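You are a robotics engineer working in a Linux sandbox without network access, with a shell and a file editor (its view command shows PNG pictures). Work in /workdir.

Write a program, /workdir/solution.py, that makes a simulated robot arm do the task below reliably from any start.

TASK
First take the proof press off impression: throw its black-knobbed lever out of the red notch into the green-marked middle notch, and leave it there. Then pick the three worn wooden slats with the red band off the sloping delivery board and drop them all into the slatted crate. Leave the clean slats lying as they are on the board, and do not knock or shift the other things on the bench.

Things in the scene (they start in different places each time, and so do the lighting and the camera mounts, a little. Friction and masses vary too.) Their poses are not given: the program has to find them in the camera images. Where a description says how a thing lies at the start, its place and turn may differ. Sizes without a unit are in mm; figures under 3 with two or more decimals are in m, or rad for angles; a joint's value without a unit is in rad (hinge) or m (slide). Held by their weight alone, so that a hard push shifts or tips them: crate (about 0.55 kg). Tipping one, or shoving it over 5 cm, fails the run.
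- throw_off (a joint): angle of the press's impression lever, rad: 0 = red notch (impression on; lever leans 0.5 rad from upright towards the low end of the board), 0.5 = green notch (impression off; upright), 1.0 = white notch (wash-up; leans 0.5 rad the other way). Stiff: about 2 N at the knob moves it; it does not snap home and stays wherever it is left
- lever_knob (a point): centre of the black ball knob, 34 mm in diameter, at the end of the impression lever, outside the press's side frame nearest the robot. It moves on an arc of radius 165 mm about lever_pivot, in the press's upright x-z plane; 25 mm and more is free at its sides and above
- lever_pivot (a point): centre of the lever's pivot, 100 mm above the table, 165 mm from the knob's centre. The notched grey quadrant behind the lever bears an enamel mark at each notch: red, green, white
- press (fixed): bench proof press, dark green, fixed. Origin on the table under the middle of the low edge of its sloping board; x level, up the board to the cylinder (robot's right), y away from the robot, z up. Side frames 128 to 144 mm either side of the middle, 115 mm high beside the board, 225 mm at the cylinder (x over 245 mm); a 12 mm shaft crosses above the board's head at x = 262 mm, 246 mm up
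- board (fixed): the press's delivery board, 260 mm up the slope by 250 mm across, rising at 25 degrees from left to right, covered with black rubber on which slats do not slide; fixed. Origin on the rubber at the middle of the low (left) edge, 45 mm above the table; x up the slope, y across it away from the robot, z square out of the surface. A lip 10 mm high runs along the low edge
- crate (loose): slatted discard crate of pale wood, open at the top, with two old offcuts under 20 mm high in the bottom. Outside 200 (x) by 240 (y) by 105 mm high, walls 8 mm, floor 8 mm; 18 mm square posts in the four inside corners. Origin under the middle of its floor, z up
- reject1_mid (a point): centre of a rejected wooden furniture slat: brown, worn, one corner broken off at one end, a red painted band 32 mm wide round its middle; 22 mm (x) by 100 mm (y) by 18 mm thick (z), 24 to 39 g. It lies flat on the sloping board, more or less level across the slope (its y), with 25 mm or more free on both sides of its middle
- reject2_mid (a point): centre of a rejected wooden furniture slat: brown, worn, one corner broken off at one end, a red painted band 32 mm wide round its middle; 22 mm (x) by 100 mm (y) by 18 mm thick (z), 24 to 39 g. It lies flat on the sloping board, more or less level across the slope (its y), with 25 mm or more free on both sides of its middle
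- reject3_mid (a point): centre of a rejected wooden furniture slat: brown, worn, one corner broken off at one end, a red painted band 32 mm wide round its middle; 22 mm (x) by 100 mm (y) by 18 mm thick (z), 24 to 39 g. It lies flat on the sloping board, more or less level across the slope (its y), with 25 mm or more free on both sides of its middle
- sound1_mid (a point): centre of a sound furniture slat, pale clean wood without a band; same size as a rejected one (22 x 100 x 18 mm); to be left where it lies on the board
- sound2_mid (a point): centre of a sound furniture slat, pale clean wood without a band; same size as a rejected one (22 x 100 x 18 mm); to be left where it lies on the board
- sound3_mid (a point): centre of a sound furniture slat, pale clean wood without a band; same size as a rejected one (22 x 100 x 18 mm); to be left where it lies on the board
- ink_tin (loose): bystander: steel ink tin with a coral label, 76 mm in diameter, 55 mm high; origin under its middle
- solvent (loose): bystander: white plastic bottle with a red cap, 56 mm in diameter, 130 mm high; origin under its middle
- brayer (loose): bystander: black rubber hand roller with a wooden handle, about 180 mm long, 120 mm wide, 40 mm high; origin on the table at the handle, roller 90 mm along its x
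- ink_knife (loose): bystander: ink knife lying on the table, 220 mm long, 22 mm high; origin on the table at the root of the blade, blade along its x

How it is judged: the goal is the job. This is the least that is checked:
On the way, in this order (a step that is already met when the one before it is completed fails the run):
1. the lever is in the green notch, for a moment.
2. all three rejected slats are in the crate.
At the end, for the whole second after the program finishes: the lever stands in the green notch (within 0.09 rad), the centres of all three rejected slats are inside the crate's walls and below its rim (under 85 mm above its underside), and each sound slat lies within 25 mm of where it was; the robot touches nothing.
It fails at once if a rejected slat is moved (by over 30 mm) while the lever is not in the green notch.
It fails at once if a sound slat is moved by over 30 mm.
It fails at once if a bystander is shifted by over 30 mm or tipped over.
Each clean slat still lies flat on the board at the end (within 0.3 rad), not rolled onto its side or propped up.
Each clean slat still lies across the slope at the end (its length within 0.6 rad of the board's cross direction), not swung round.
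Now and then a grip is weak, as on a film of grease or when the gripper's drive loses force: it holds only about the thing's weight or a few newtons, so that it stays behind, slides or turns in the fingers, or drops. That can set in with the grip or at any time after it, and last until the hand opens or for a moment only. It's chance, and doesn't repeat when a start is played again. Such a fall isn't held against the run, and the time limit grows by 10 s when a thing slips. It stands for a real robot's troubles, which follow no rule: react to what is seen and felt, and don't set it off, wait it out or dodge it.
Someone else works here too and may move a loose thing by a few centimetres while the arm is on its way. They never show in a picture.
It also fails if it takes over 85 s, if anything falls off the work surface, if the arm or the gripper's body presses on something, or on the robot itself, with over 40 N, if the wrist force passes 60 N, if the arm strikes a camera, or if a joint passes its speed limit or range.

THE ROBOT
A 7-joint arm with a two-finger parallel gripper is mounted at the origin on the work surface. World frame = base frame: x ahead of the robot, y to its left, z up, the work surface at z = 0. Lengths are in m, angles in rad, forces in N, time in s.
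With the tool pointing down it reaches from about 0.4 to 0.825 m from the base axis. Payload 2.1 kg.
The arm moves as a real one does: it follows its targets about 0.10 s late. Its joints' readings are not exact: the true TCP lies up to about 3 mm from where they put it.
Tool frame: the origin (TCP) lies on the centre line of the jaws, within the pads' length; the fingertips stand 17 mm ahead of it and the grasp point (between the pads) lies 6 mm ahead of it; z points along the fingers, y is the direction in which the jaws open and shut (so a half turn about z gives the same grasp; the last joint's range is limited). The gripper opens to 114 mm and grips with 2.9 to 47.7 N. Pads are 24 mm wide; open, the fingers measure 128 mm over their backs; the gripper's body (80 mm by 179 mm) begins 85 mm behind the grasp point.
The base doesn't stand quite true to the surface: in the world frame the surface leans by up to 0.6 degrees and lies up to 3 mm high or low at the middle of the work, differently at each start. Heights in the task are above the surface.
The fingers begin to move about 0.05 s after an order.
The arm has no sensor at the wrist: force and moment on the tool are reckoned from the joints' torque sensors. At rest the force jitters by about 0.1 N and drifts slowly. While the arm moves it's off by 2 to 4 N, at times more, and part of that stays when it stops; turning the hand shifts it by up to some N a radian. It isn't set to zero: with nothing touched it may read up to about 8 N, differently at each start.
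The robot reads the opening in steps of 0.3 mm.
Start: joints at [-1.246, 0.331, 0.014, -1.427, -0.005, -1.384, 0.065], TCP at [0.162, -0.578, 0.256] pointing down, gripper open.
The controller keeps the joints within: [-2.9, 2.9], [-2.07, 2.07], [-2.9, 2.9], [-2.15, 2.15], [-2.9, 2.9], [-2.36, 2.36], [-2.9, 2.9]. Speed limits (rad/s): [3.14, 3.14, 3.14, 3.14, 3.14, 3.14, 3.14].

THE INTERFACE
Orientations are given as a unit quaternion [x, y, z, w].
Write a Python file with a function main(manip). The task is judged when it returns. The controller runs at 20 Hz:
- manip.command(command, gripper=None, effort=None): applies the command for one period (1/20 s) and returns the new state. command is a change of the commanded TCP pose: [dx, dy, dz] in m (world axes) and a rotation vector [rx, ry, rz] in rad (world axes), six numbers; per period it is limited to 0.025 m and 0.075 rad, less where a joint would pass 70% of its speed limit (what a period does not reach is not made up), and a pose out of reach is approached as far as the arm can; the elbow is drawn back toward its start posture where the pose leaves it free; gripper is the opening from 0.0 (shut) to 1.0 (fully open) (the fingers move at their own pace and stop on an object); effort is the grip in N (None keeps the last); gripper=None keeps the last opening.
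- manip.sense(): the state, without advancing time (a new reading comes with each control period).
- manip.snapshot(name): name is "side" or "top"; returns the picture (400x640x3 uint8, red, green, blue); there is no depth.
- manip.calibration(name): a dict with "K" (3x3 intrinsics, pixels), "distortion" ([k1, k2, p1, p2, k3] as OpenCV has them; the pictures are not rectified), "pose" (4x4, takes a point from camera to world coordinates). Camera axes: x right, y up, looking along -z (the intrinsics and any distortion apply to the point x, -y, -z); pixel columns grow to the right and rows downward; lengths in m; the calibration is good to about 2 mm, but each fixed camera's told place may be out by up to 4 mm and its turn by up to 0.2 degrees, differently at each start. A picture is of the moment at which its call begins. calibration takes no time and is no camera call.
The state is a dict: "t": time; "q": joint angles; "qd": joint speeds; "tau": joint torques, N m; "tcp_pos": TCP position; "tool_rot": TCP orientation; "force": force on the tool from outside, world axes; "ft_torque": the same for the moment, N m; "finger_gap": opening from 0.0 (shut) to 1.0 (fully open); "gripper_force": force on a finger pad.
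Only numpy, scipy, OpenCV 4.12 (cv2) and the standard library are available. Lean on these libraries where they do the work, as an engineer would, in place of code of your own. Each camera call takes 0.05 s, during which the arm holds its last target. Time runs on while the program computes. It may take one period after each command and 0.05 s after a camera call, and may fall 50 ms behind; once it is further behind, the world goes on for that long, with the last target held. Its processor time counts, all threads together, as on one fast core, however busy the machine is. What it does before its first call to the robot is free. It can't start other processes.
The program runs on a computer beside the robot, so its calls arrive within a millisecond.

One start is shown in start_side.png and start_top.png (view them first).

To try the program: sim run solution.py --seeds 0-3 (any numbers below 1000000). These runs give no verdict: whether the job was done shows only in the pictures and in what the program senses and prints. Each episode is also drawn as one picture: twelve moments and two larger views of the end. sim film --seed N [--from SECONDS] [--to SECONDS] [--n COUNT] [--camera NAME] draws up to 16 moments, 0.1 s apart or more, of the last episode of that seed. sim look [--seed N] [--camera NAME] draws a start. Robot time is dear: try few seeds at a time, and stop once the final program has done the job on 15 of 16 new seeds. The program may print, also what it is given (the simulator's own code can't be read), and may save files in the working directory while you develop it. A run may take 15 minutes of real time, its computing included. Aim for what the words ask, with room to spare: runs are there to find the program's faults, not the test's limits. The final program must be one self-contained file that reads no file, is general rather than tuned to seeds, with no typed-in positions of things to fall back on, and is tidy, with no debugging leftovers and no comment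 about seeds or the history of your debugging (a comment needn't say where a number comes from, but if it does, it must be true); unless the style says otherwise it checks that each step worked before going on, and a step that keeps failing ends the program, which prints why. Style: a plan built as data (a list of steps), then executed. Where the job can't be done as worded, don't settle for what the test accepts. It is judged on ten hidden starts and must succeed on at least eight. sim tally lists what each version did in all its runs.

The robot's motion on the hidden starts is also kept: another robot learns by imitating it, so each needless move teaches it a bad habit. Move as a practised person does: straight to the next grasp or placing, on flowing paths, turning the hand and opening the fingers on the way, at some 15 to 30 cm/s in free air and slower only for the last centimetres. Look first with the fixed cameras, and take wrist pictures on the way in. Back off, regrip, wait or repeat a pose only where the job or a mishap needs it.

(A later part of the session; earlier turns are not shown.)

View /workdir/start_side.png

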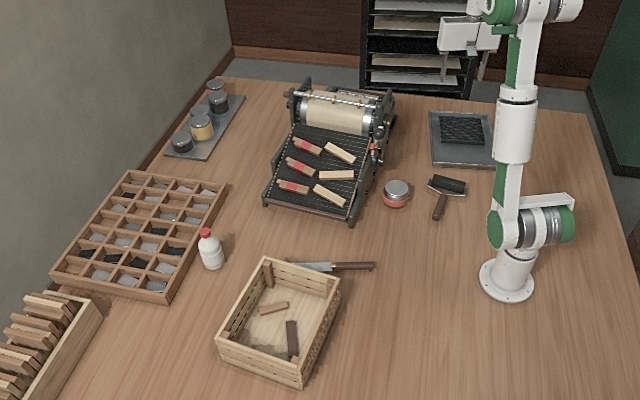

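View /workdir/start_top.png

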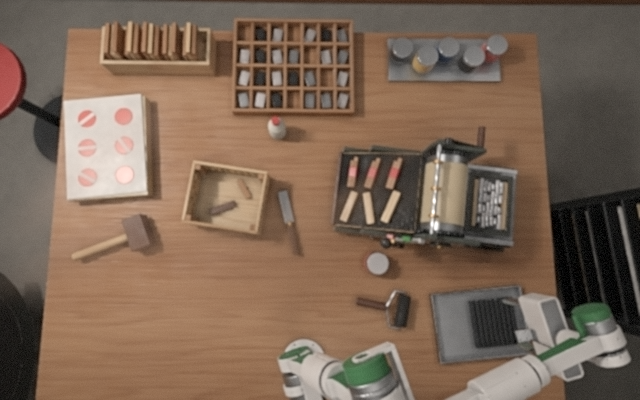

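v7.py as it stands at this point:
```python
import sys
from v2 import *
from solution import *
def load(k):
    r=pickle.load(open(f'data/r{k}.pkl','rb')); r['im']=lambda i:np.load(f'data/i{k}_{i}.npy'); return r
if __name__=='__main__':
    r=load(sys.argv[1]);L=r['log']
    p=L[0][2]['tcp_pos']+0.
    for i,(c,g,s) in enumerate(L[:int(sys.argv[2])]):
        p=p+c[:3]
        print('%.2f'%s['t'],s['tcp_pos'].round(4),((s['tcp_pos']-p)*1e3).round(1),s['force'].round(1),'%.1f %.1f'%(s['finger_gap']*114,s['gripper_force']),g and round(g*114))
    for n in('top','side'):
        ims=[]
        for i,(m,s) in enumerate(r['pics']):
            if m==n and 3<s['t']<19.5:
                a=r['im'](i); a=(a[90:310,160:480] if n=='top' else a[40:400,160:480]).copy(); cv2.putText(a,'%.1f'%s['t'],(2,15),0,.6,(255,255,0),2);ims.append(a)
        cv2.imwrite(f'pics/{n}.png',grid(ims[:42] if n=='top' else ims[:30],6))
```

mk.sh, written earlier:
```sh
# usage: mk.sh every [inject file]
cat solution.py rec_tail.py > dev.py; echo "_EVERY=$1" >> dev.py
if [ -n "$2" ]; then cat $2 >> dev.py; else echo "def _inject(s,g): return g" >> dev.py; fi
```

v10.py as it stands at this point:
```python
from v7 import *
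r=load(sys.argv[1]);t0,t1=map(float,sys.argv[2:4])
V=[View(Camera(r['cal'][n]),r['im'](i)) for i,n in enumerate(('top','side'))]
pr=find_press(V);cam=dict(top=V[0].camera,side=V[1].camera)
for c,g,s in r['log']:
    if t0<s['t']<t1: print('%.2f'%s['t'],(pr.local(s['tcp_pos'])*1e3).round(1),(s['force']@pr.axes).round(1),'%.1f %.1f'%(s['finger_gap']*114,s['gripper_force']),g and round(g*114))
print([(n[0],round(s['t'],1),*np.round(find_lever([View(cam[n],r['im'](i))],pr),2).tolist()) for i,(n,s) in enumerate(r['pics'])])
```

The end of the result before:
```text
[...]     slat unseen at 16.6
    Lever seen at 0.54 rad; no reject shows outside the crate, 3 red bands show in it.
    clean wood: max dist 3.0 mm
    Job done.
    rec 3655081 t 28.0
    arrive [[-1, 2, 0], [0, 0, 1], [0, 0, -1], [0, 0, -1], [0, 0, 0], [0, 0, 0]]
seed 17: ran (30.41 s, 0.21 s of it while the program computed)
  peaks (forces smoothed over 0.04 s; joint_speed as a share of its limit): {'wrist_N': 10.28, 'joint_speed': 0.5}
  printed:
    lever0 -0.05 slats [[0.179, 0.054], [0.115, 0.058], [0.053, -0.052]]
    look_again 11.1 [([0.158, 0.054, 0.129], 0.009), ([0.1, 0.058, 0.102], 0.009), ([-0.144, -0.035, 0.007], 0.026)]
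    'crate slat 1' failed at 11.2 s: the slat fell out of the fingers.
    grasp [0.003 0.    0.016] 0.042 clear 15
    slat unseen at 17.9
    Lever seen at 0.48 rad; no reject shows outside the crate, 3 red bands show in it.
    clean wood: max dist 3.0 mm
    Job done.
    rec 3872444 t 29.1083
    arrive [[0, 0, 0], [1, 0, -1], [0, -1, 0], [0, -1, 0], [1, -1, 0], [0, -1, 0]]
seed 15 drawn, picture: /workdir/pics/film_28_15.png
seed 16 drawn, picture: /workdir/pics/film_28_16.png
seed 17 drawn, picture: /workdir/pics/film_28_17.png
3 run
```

```bash
cd /workdir; sim film --seed 15 --from 11 --to 15.5 --n 16; cp pics/$(ls -t pics | head -1) pics/x.png; cat > v15.py <<'E'
from v7 import *
ims=[]
for k in sys.argv[1:]:
    r=load(k);L=r['log']
    q=np.array([x[2]['q'] for x in L]);qd=np.array([x[2]['qd'] for x in L]);print(q.min(0),q.max(0),np.abs(qd).max(0),sep='\n')
    for x in L[::25]: print('%.1f'%x[2]['t'],x[2]['tcp_pos'],x[2]['q'].round(2))
    P=r['pics']
    for i in range(2,len(P)-4):
        if P[i][0]=='top' and P[i+1][0]=='side' and P[i+1][1]['t']-P[i][1]['t']<.12: ims+=[up(r['im'](j)[y:y+240,180:480],3) for j,y in((i,90),(i+1,130))]
cv2.imwrite('pics/a.png',grid(ims,2))
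E
python3 v15.py 3655081 3872444
```

View /workdir/pics/x.png

View /workdir/pics/a.png

```text
picture: /workdir/pics/part_2_15.png
[-1.2474 -0.035  -0.2774 -2.0913 -0.5216 -1.6091 -0.3841]
[ 0.4593  0.6151  0.2433 -1.4006  0.1027 -0.7626  1.7727]
[0.7693 0.5036 0.4214 0.5645 0.9912 0.6811 1.4728]
0.3 [ 0.1644 -0.5767  0.2509] [-1.25  0.33  0.02 -1.43 -0.   -1.38  0.07]
1.6 [ 0.3015 -0.3666  0.3033] [-0.93  0.03  0.14 -1.68 -0.01 -1.43 -0.11]
2.8 [ 0.3948 -0.2235  0.2618] [-0.62 -0.    0.19 -1.81 -0.   -1.33 -0.24]
4.0 [ 0.384  -0.2885  0.2718] [-0.61  0.07  0.04 -1.71 -0.01 -1.36 -0.37]
5.3 [ 0.5041 -0.2457  0.2345] [-0.29  0.21  0.11 -1.71 -0.4  -1.24  0.22]
6.7 [ 0.51   -0.2625  0.1444] [-0.18  0.33  0.01 -1.8  -0.51 -1.07  0.38]
7.9 [ 0.5137 -0.0398  0.191 ] [ 0.1   0.22  0.09 -1.78 -0.34 -1.26  0.46]
9.2 [ 0.4211 -0.1615  0.3415] [-0.11  0.01 -0.15 -1.62 -0.03 -1.51 -0.07]
10.5 [ 0.4428 -0.2265  0.3537] [-0.25  0.1  -0.13 -1.5  -0.04 -1.52 -0.2 ]
11.8 [ 0.6392 -0.2069  0.1361] [-0.02  0.57 -0.05 -1.46 -0.44 -1.19  0.19]
13.1 [ 0.6338 -0.2044  0.1513] [ 0.01  0.56 -0.09 -1.44 -0.42 -1.23  0.17]
14.3 [0.5557 0.1053 0.1846] [ 0.27  0.32  0.06 -1.62 -0.14 -1.25  0.25]
15.7 [0.5367 0.2303 0.0851] [ 0.41  0.42  0.08 -1.71 -0.04 -1.02  0.34]
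16.9 [0.4723 0.0912 0.1856] [ 0.4   0.16 -0.14 -1.82  0.01 -1.17  0.91]
18.2 [ 0.4305 -0.0009  0.0484] [ 0.32  0.26 -0.26 -2.07  0.08 -0.83  1.54]
19.4 [ 0.4253 -0.0015  0.054 ] [ 0.33  0.25 -0.27 -2.07  0.08 -0.85  1.54]
20.8 [0.5414 0.1873 0.1508] [ 0.46  0.36 -0.08 -1.63  0.03 -1.15  1.76]
22.0 [0.5674 0.1259 0.1852] [ 0.33  0.38 -0.03 -1.52 -0.03 -1.31  1.45]
23.3 [ 0.6407 -0.0914  0.1769] [ 0.08  0.53  0.03 -1.41 -0.41 -1.36  0.24]
24.6 [ 0.6391 -0.1553  0.0835] [ 0.05  0.61 -0.04 -1.52 -0.45 -1.13  0.1 ]
25.9 [0.5926 0.0467 0.1862] [ 0.19  0.38  0.04 -1.54 -0.17 -1.28  0.12]
27.1 [0.5506 0.1513 0.0865] [ 0.3   0.4   0.05 -1.74 -0.03 -1.01  0.17]
[-1.2444 -0.0085 -0.2807 -1.8933 -0.5493 -1.6175 -0.5423]
[ 0.5051  0.5856  0.2595 -1.4268  0.2294 -0.952   0.7239]
[0.6909 0.4482 0.3404 0.6309 0.8169 0.6452 1.4312]
0.3 [ 0.1647 -0.5765  0.2535] [-1.24  0.33  0.02 -1.43 -0.   -1.38  0.07]
1.6 [ 0.3036 -0.3762  0.2964] [-0.94  0.05  0.14 -1.67 -0.01 -1.42 -0.14]
2.8 [ 0.4173 -0.2112  0.2655] [-0.6   0.02  0.22 -1.77 -0.01 -1.34 -0.38]
4.1 [ 0.4159 -0.2528  0.2673] [-0.55  0.09  0.09 -1.7  -0.   -1.36 -0.47]
5.4 [ 0.4818 -0.262   0.3024] [-0.49  0.18  0.08 -1.52 -0.04 -1.42 -0.38]
6.6 [ 0.5373 -0.1189  0.1082] [ 0.02  0.34  0.08 -1.88 -0.54 -1.04  0.72]
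7.9 [ 0.5343 -0.0953  0.1505] [ 0.12  0.3   0.02 -1.82 -0.48 -1.13  0.67]
9.2 [0.534  0.1098 0.2407] [ 0.32  0.25  0.11 -1.61 -0.26 -1.38  0.59]
10.4 [ 0.4395 -0.1279  0.3417] [-0.    0.03 -0.18 -1.6  -0.02 -1.51 -0.18]
11.8 [ 0.4451 -0.2401  0.3696] [-0.24  0.13 -0.19 -1.43  0.   -1.57 -0.43]
13.1 [ 0.6432 -0.2292  0.1621] [-0.02  0.53 -0.11 -1.48 -0.42 -1.12 -0.03]
14.4 [ 0.6356 -0.2072  0.1829] [ 0.03  0.5  -0.12 -1.47 -0.41 -1.17 -0.02]
15.7 [0.5717 0.1148 0.187 ] [ 0.32  0.35  0.02 -1.57 -0.15 -1.27  0.25]
17.0 [0.5361 0.2899 0.0856] [ 0.5   0.46  0.08 -1.64 -0.04 -1.04  0.42]
18.3 [0.5554 0.108  0.1854] [ 0.21  0.31 -0.01 -1.61  0.12 -1.23 -0.1 ]
19.5 [0.5526 0.0525 0.0271] [ 0.04  0.49  0.01 -1.76  0.23 -0.96 -0.39]
20.8 [0.5585 0.0357 0.1669] [ 0.05  0.33 -0.   -1.63  0.15 -1.22 -0.27]
22.1 [0.5435 0.2492 0.0861] [ 0.45  0.44  0.06 -1.67 -0.03 -1.03  0.34]
23.3 [0.5773 0.1134 0.1867] [ 0.37  0.37 -0.05 -1.56 -0.12 -1.25  0.27]
24.6 [ 0.6453 -0.1744  0.1405] [ 0.14  0.56 -0.21 -1.49 -0.37 -1.11  0.23]
25.9 [ 0.6411 -0.1657  0.1539] [ 0.13  0.54 -0.18 -1.49 -0.38 -1.14  0.24]
27.2 [0.5638 0.1504 0.1837] [ 0.34  0.34  0.02 -1.58 -0.07 -1.23  0.24]
28.4 [0.5483 0.2099 0.1166] [ 0.4   0.4   0.03 -1.65 -0.02 -1.09  0.27]
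```

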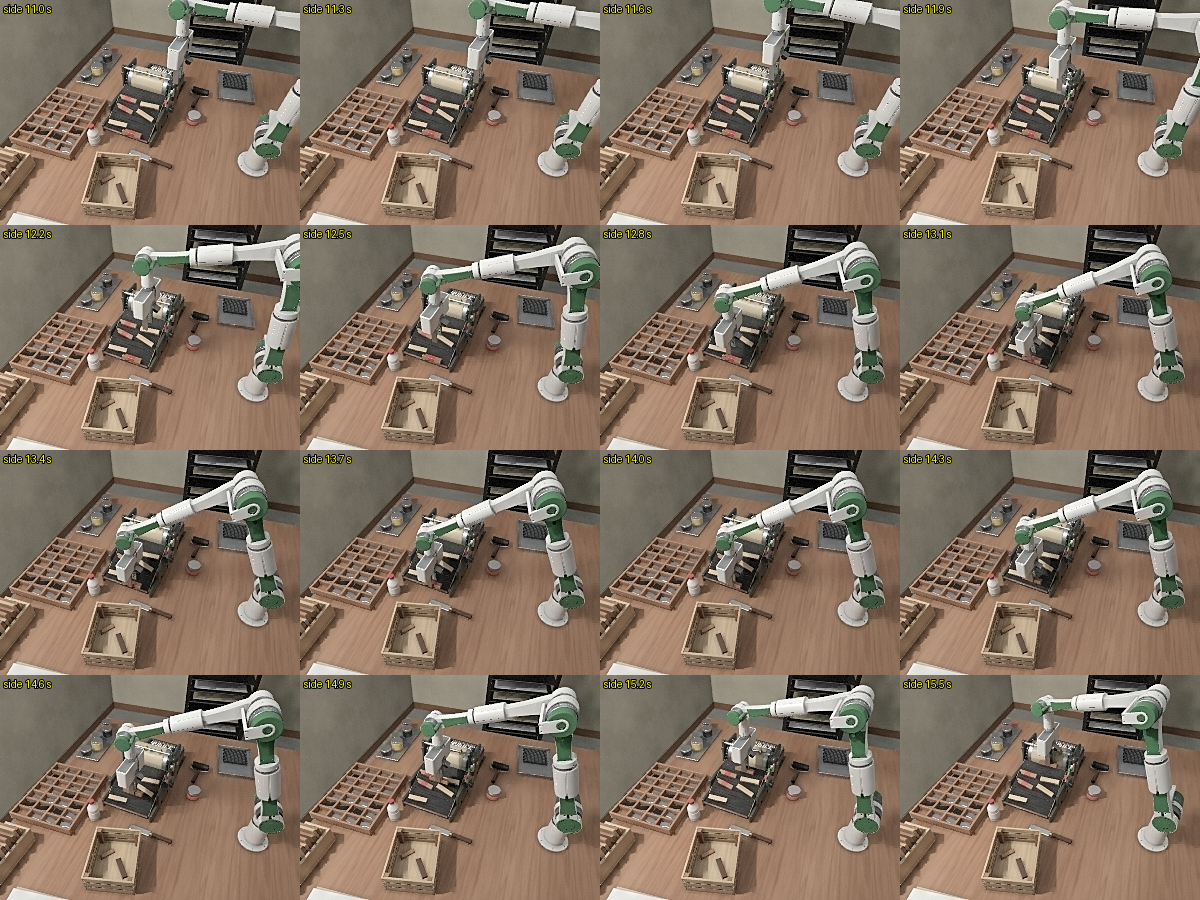

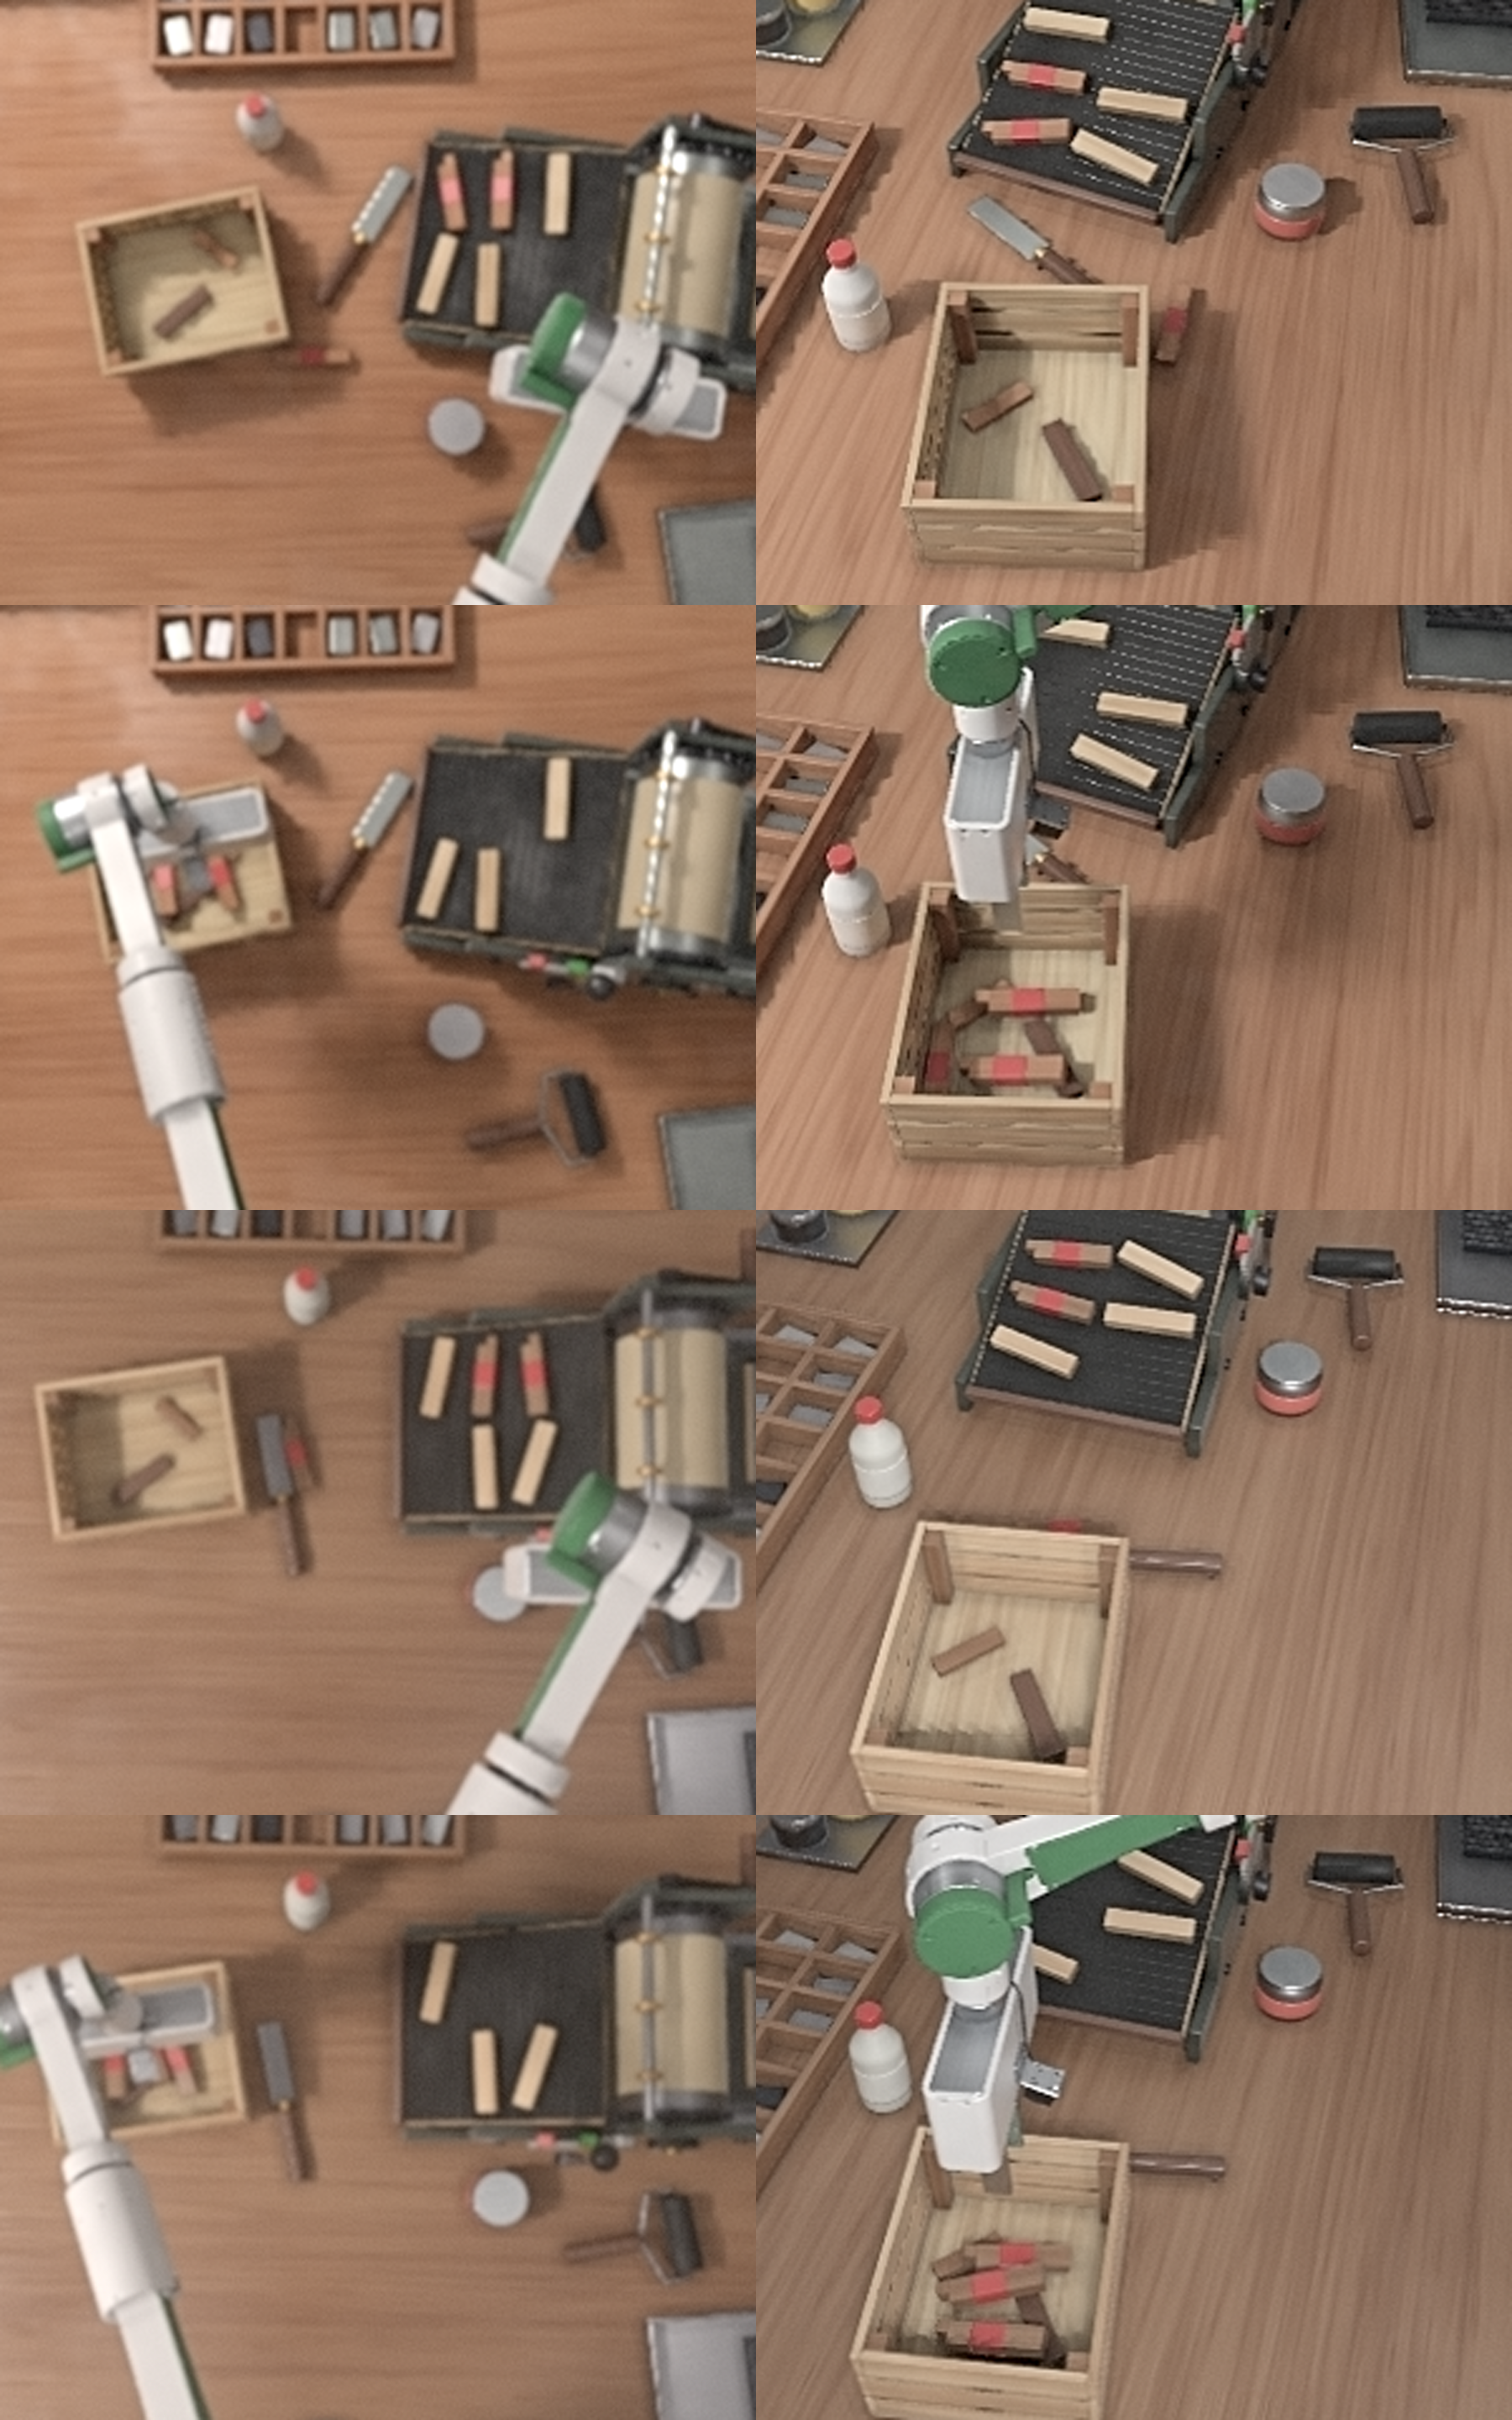

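```bash
cd /workdir; sh mk.sh 0 inj.py; echo "_STOP=15.3" >> dev.py; sim run dev.py --seeds 15 | tail -6;  sed -i "s/g and round(g\*114))/g and round(g*114),s['qd'].round(1),(c[:3]*1e3).round(0))/" v10.py; sed -i '$d' v10.py; python3 v10.py 3549520 13.2 15.5; python3 v15.py 3549520 >/dev/null
```

```text
    'crate slat 1' failed at 11.1 s: the slat fell out of the fingers.
    'crate slat 1' failed at 15.1 s: the hand was stopped on its way to the crate.
    rec 3549520 t 15.4083
    arrive [[0, 0, 0], [1, -1, -1], [1, -1, 0], [0, 0, 0]]
seed 15 drawn, picture: /workdir/pics/film_29_15.png
1 run
13.21 [ 95.   59.4 128.7] [ 2.3 -2.   1.1] 41.9 0.0 42 [ 0.   0.1 -0.1 -0.1  0.   0.1  0. ] [-0. -1. -3.]
13.26 [ 96.2  59.3 125.7] [ 2.  -2.6  0.2] 41.9 0.0 42 [ 0.   0.1 -0.1 -0.1  0.   0.1 -0. ] [-0. -1. -3.]
13.31 [ 97.2  59.1 122.7] [ 2.2 -2.7  0.3] 41.9 0.0 42 [ 0.   0.1 -0.1 -0.1  0.   0.1  0. ] [-0. -1. -3.]
13.36 [ 98.   58.9 119.9] [ 1.  -3.7  0.4] 41.9 0.0 42 [ 0.   0.  -0.  -0.1  0.   0.1 -0. ] [-0. -1. -2.]
13.41 [ 98.7  58.7 117.3] [-0.5 -3.7  1.6] 41.9 0.0 42 [-0.   0.  -0.  -0.   0.   0.1 -0. ] [-0. -0. -0.]
13.46 [ 99.9  58.5 115.9] [ 0.1 -3.1  1.1] 41.9 0.0 None [-0.  0. -0. -0.  0.  0. -0.] [0. 0. 0.]
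13.51 [100.8  58.6 115.6] [-1.8 -2.4  0.6] 41.9 0.0 None [ 0.  0. -0.  0.  0.  0. -0.] [0. 0. 0.]
13.61 [101.9  58.5 115.4] [-0.5 -3.6  0.9] 41.9 0.0 0.0 [ 0.  0. -0.  0.  0.  0. -0.] [0. 0. 0.]
13.66 [102.1  58.5 115.4] [-0.4 -4.1  0.9] 39.1 0.0 0.0 [ 0.  0. -0. -0.  0.  0. -0.] [0. 0. 0.]
13.71 [102.   58.3 115.3] [ 0.1 -4.2  0.5] 33.6 0.0 0.0 [ 0.  0. -0.  0.  0.  0. -0.] [0. 0. 0.]
13.76 [101.9  58.2 115.2] [ 0.2 -4.   0.2] 27.3 0.0 0.0 [ 0.  0. -0.  0.  0.  0. -0.] [0. 0. 0.]
13.81 [101.7  58.1 115.1] [ 0.6 -3.   0.3] 22.1 19.9 0.0 [ 0.  0. -0.  0.  0.  0.  0.] [0. 0. 0.]
13.86 [101.5  58.  115. ] [ 0.5 -3.2  0.7] 22.1 19.9 0.0 [ 0.  0. -0. -0.  0.  0. -0.] [0. 0. 0.]
13.91 [101.5  58.  115. ] [ 0.3 -3.2  0.4] 22.1 19.9 None [ 0.  0. -0. -0.  0.  0. -0.] [0. 0. 1.]
13.96 [101.2  57.5 114.9] [ 0.3 -3.4 -0.7] 22.1 19.9 None [ 0.  0. -0.  0.  0. -0. -0.] [0. 1. 3.]
14.01 [100.7  56.9 115.4] [ 1.  -2.2 -1.6] 22.1 19.9 None [ 0.  -0.  -0.   0.1  0.  -0.1 -0. ] [0. 2. 4.]
14.06 [ 99.9  56.8 117.2] [ 0.8 -3.3 -1. ] 22.1 19.9 None [ 0.  -0.  -0.   0.1  0.  -0.2 -0. ] [0. 3. 6.]
14.11 [ 98.5  56.7 120.5] [ 2.1 -4.9 -3.3] 22.1 19.9 None [ 0.  -0.  -0.   0.1  0.  -0.2 -0. ] [0. 3. 7.]
14.16 [ 96.8  56.8 126.5] [ 3.7 -3.4 -3.4] 22.1 19.9 None [ 0.1 -0.1 -0.   0.2  0.  -0.3 -0. ] [0. 4. 9.]
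14.21 [ 93.   57.2 134.7] [ 3.2 -3.3 -1.2] 22.1 19.9 None [ 0.1 -0.1  0.   0.2  0.1 -0.3 -0.1] [ 0.  3. 11.]
14.26 [ 89.   57.4 144.5] [ 2.7 -3.7 -1.7] 22.1 19.9 None [ 0.1 -0.2  0.   0.2  0.  -0.4 -0.1] [-1. -1. 13.]
14.31 [ 84.8  57.1 155.4] [ 0.4 -4.4 -1. ] 22.1 19.9 None [ 0.  -0.2  0.   0.2  0.1 -0.3 -0.2] [-3. -8.  9.]
14.36 [ 85.6  56.6 166.2] [-1.1 -1.7 -0.2] 22.1 19.9 None [-0.1 -0.3 -0.   0.1  0.  -0.2 -0.3] [ -3. -12.   5.]
14.41 [ 91.7  55.7 175.1] [-1.4 -2.   0.4] 22.1 19.9 None [-0.2 -0.3 -0.1 -0.   0.1 -0.  -0.4] [ -3. -12.   2.]
14.46 [102.2  55.3 181.7] [ 0.3 -2.5  1.5] 22.1 19.9 None [-0.3 -0.3 -0.1 -0.1  0.1  0.1 -0.4] [ -3. -13.   1.]
14.51 [115.2  53.8 185. ] [-1.  -3.7  0.9] 22.1 19.9 None [-0.4 -0.2 -0.1 -0.2  0.1  0.2 -0.5] [ -3. -13.   0.]
14.56 [128.8  52.  186.2] [-0.8 -2.9 -0.3] 22.1 19.9 None [-0.4 -0.2 -0.1 -0.2  0.1  0.3 -0.5] [ -3. -13.   0.]
14.61 [142.2  50.1 186.4] [-0.6 -2.7 -1.3] 22.1 19.9 None [-0.4 -0.2 -0.1 -0.2  0.2  0.3 -0.6] [ -3. -13.   0.]
14.66 [155.4  48.3 186.4] [-0.2 -2.8  0.9] 22.1 19.9 None [-0.4 -0.2 -0.  -0.2  0.2  0.3 -0.6] [ -3. -13.   0.]
14.71 [168.4  46.5 186.4] [-0.9 -3.8  0.2] 22.1 19.9 None [-0.5 -0.2 -0.  -0.2  0.2  0.2 -0.6] [ -3. -13.   0.]
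14.76 [181.5  44.8 186.4] [ 0.8 -1.5  0.4] 22.1 19.9 None [-0.5 -0.1 -0.  -0.1  0.2  0.2 -0.7] [ -3. -13.   0.]
14.81 [194.5  43.1 186.4] [-1.  -2.5  1.3] 22.1 19.9 None [-0.5 -0.1 -0.  -0.1  0.3  0.2 -0.7] [ -3. -13.   0.]
14.86 [207.5  41.3 186.4] [ 0.6 -4.1 -0.6] 22.1 19.9 None [-0.5 -0.1  0.  -0.1  0.3  0.2 -0.7] [ -3. -13.   0.]
14.91 [221.   39.5 186.6] [ 0.  -3.6  0.4] 22.1 19.9 None [-0.6 -0.1 -0.  -0.   0.3  0.2 -0.8] [ -3. -13.   0.]
14.96 [234.9  37.5 186.8] [ 0.1 -1.1 -1.1] 22.1 19.9 None [-0.6 -0.1  0.  -0.   0.3  0.1 -0.8] [ -3. -13.   0.]
15.01 [239.4  36.7 186. ] [-15.4  -4.3   7.9] 22.1 28.9 None [-0.4 -0.1  0.2  0.   0.4  0.  -0.8] [ -3. -13.   0.]
15.06 [240.3  36.5 186. ] [-22.2  -4.2  12.7] 21.8 35.0 None [-0.3 -0.1  0.1  0.1  0.5 -0.  -0.5] [ 6. 22. -0.]
15.11 [240.4  36.5 186.3] [-11.7  -3.3   4.3] 21.8 25.8 None [ 0.1  0.   0.1 -0.  -0.3 -0.1  0.2] [0. 0. 0.]
15.21 [239.6  36.6 186.4] [-5.7 -3.4  0.7] 21.8 24.4 0.0 [ 0.  0.  0. -0. -0. -0.  0.] [0. 0. 0.]
15.26 [239.5  36.6 186.4] [-6.4 -3.7  0.7] 21.8 25.7 0.0 [ 0.  0.  0. -0. -0.  0.  0.] [0. 0. 0.]
15.31 [239.4  36.6 186.4] [-5.9 -3.4  0.8] 21.8 25.1 0.0 [-0. -0. -0.  0.  0.  0. -0.] [0. 0. 0.]
```

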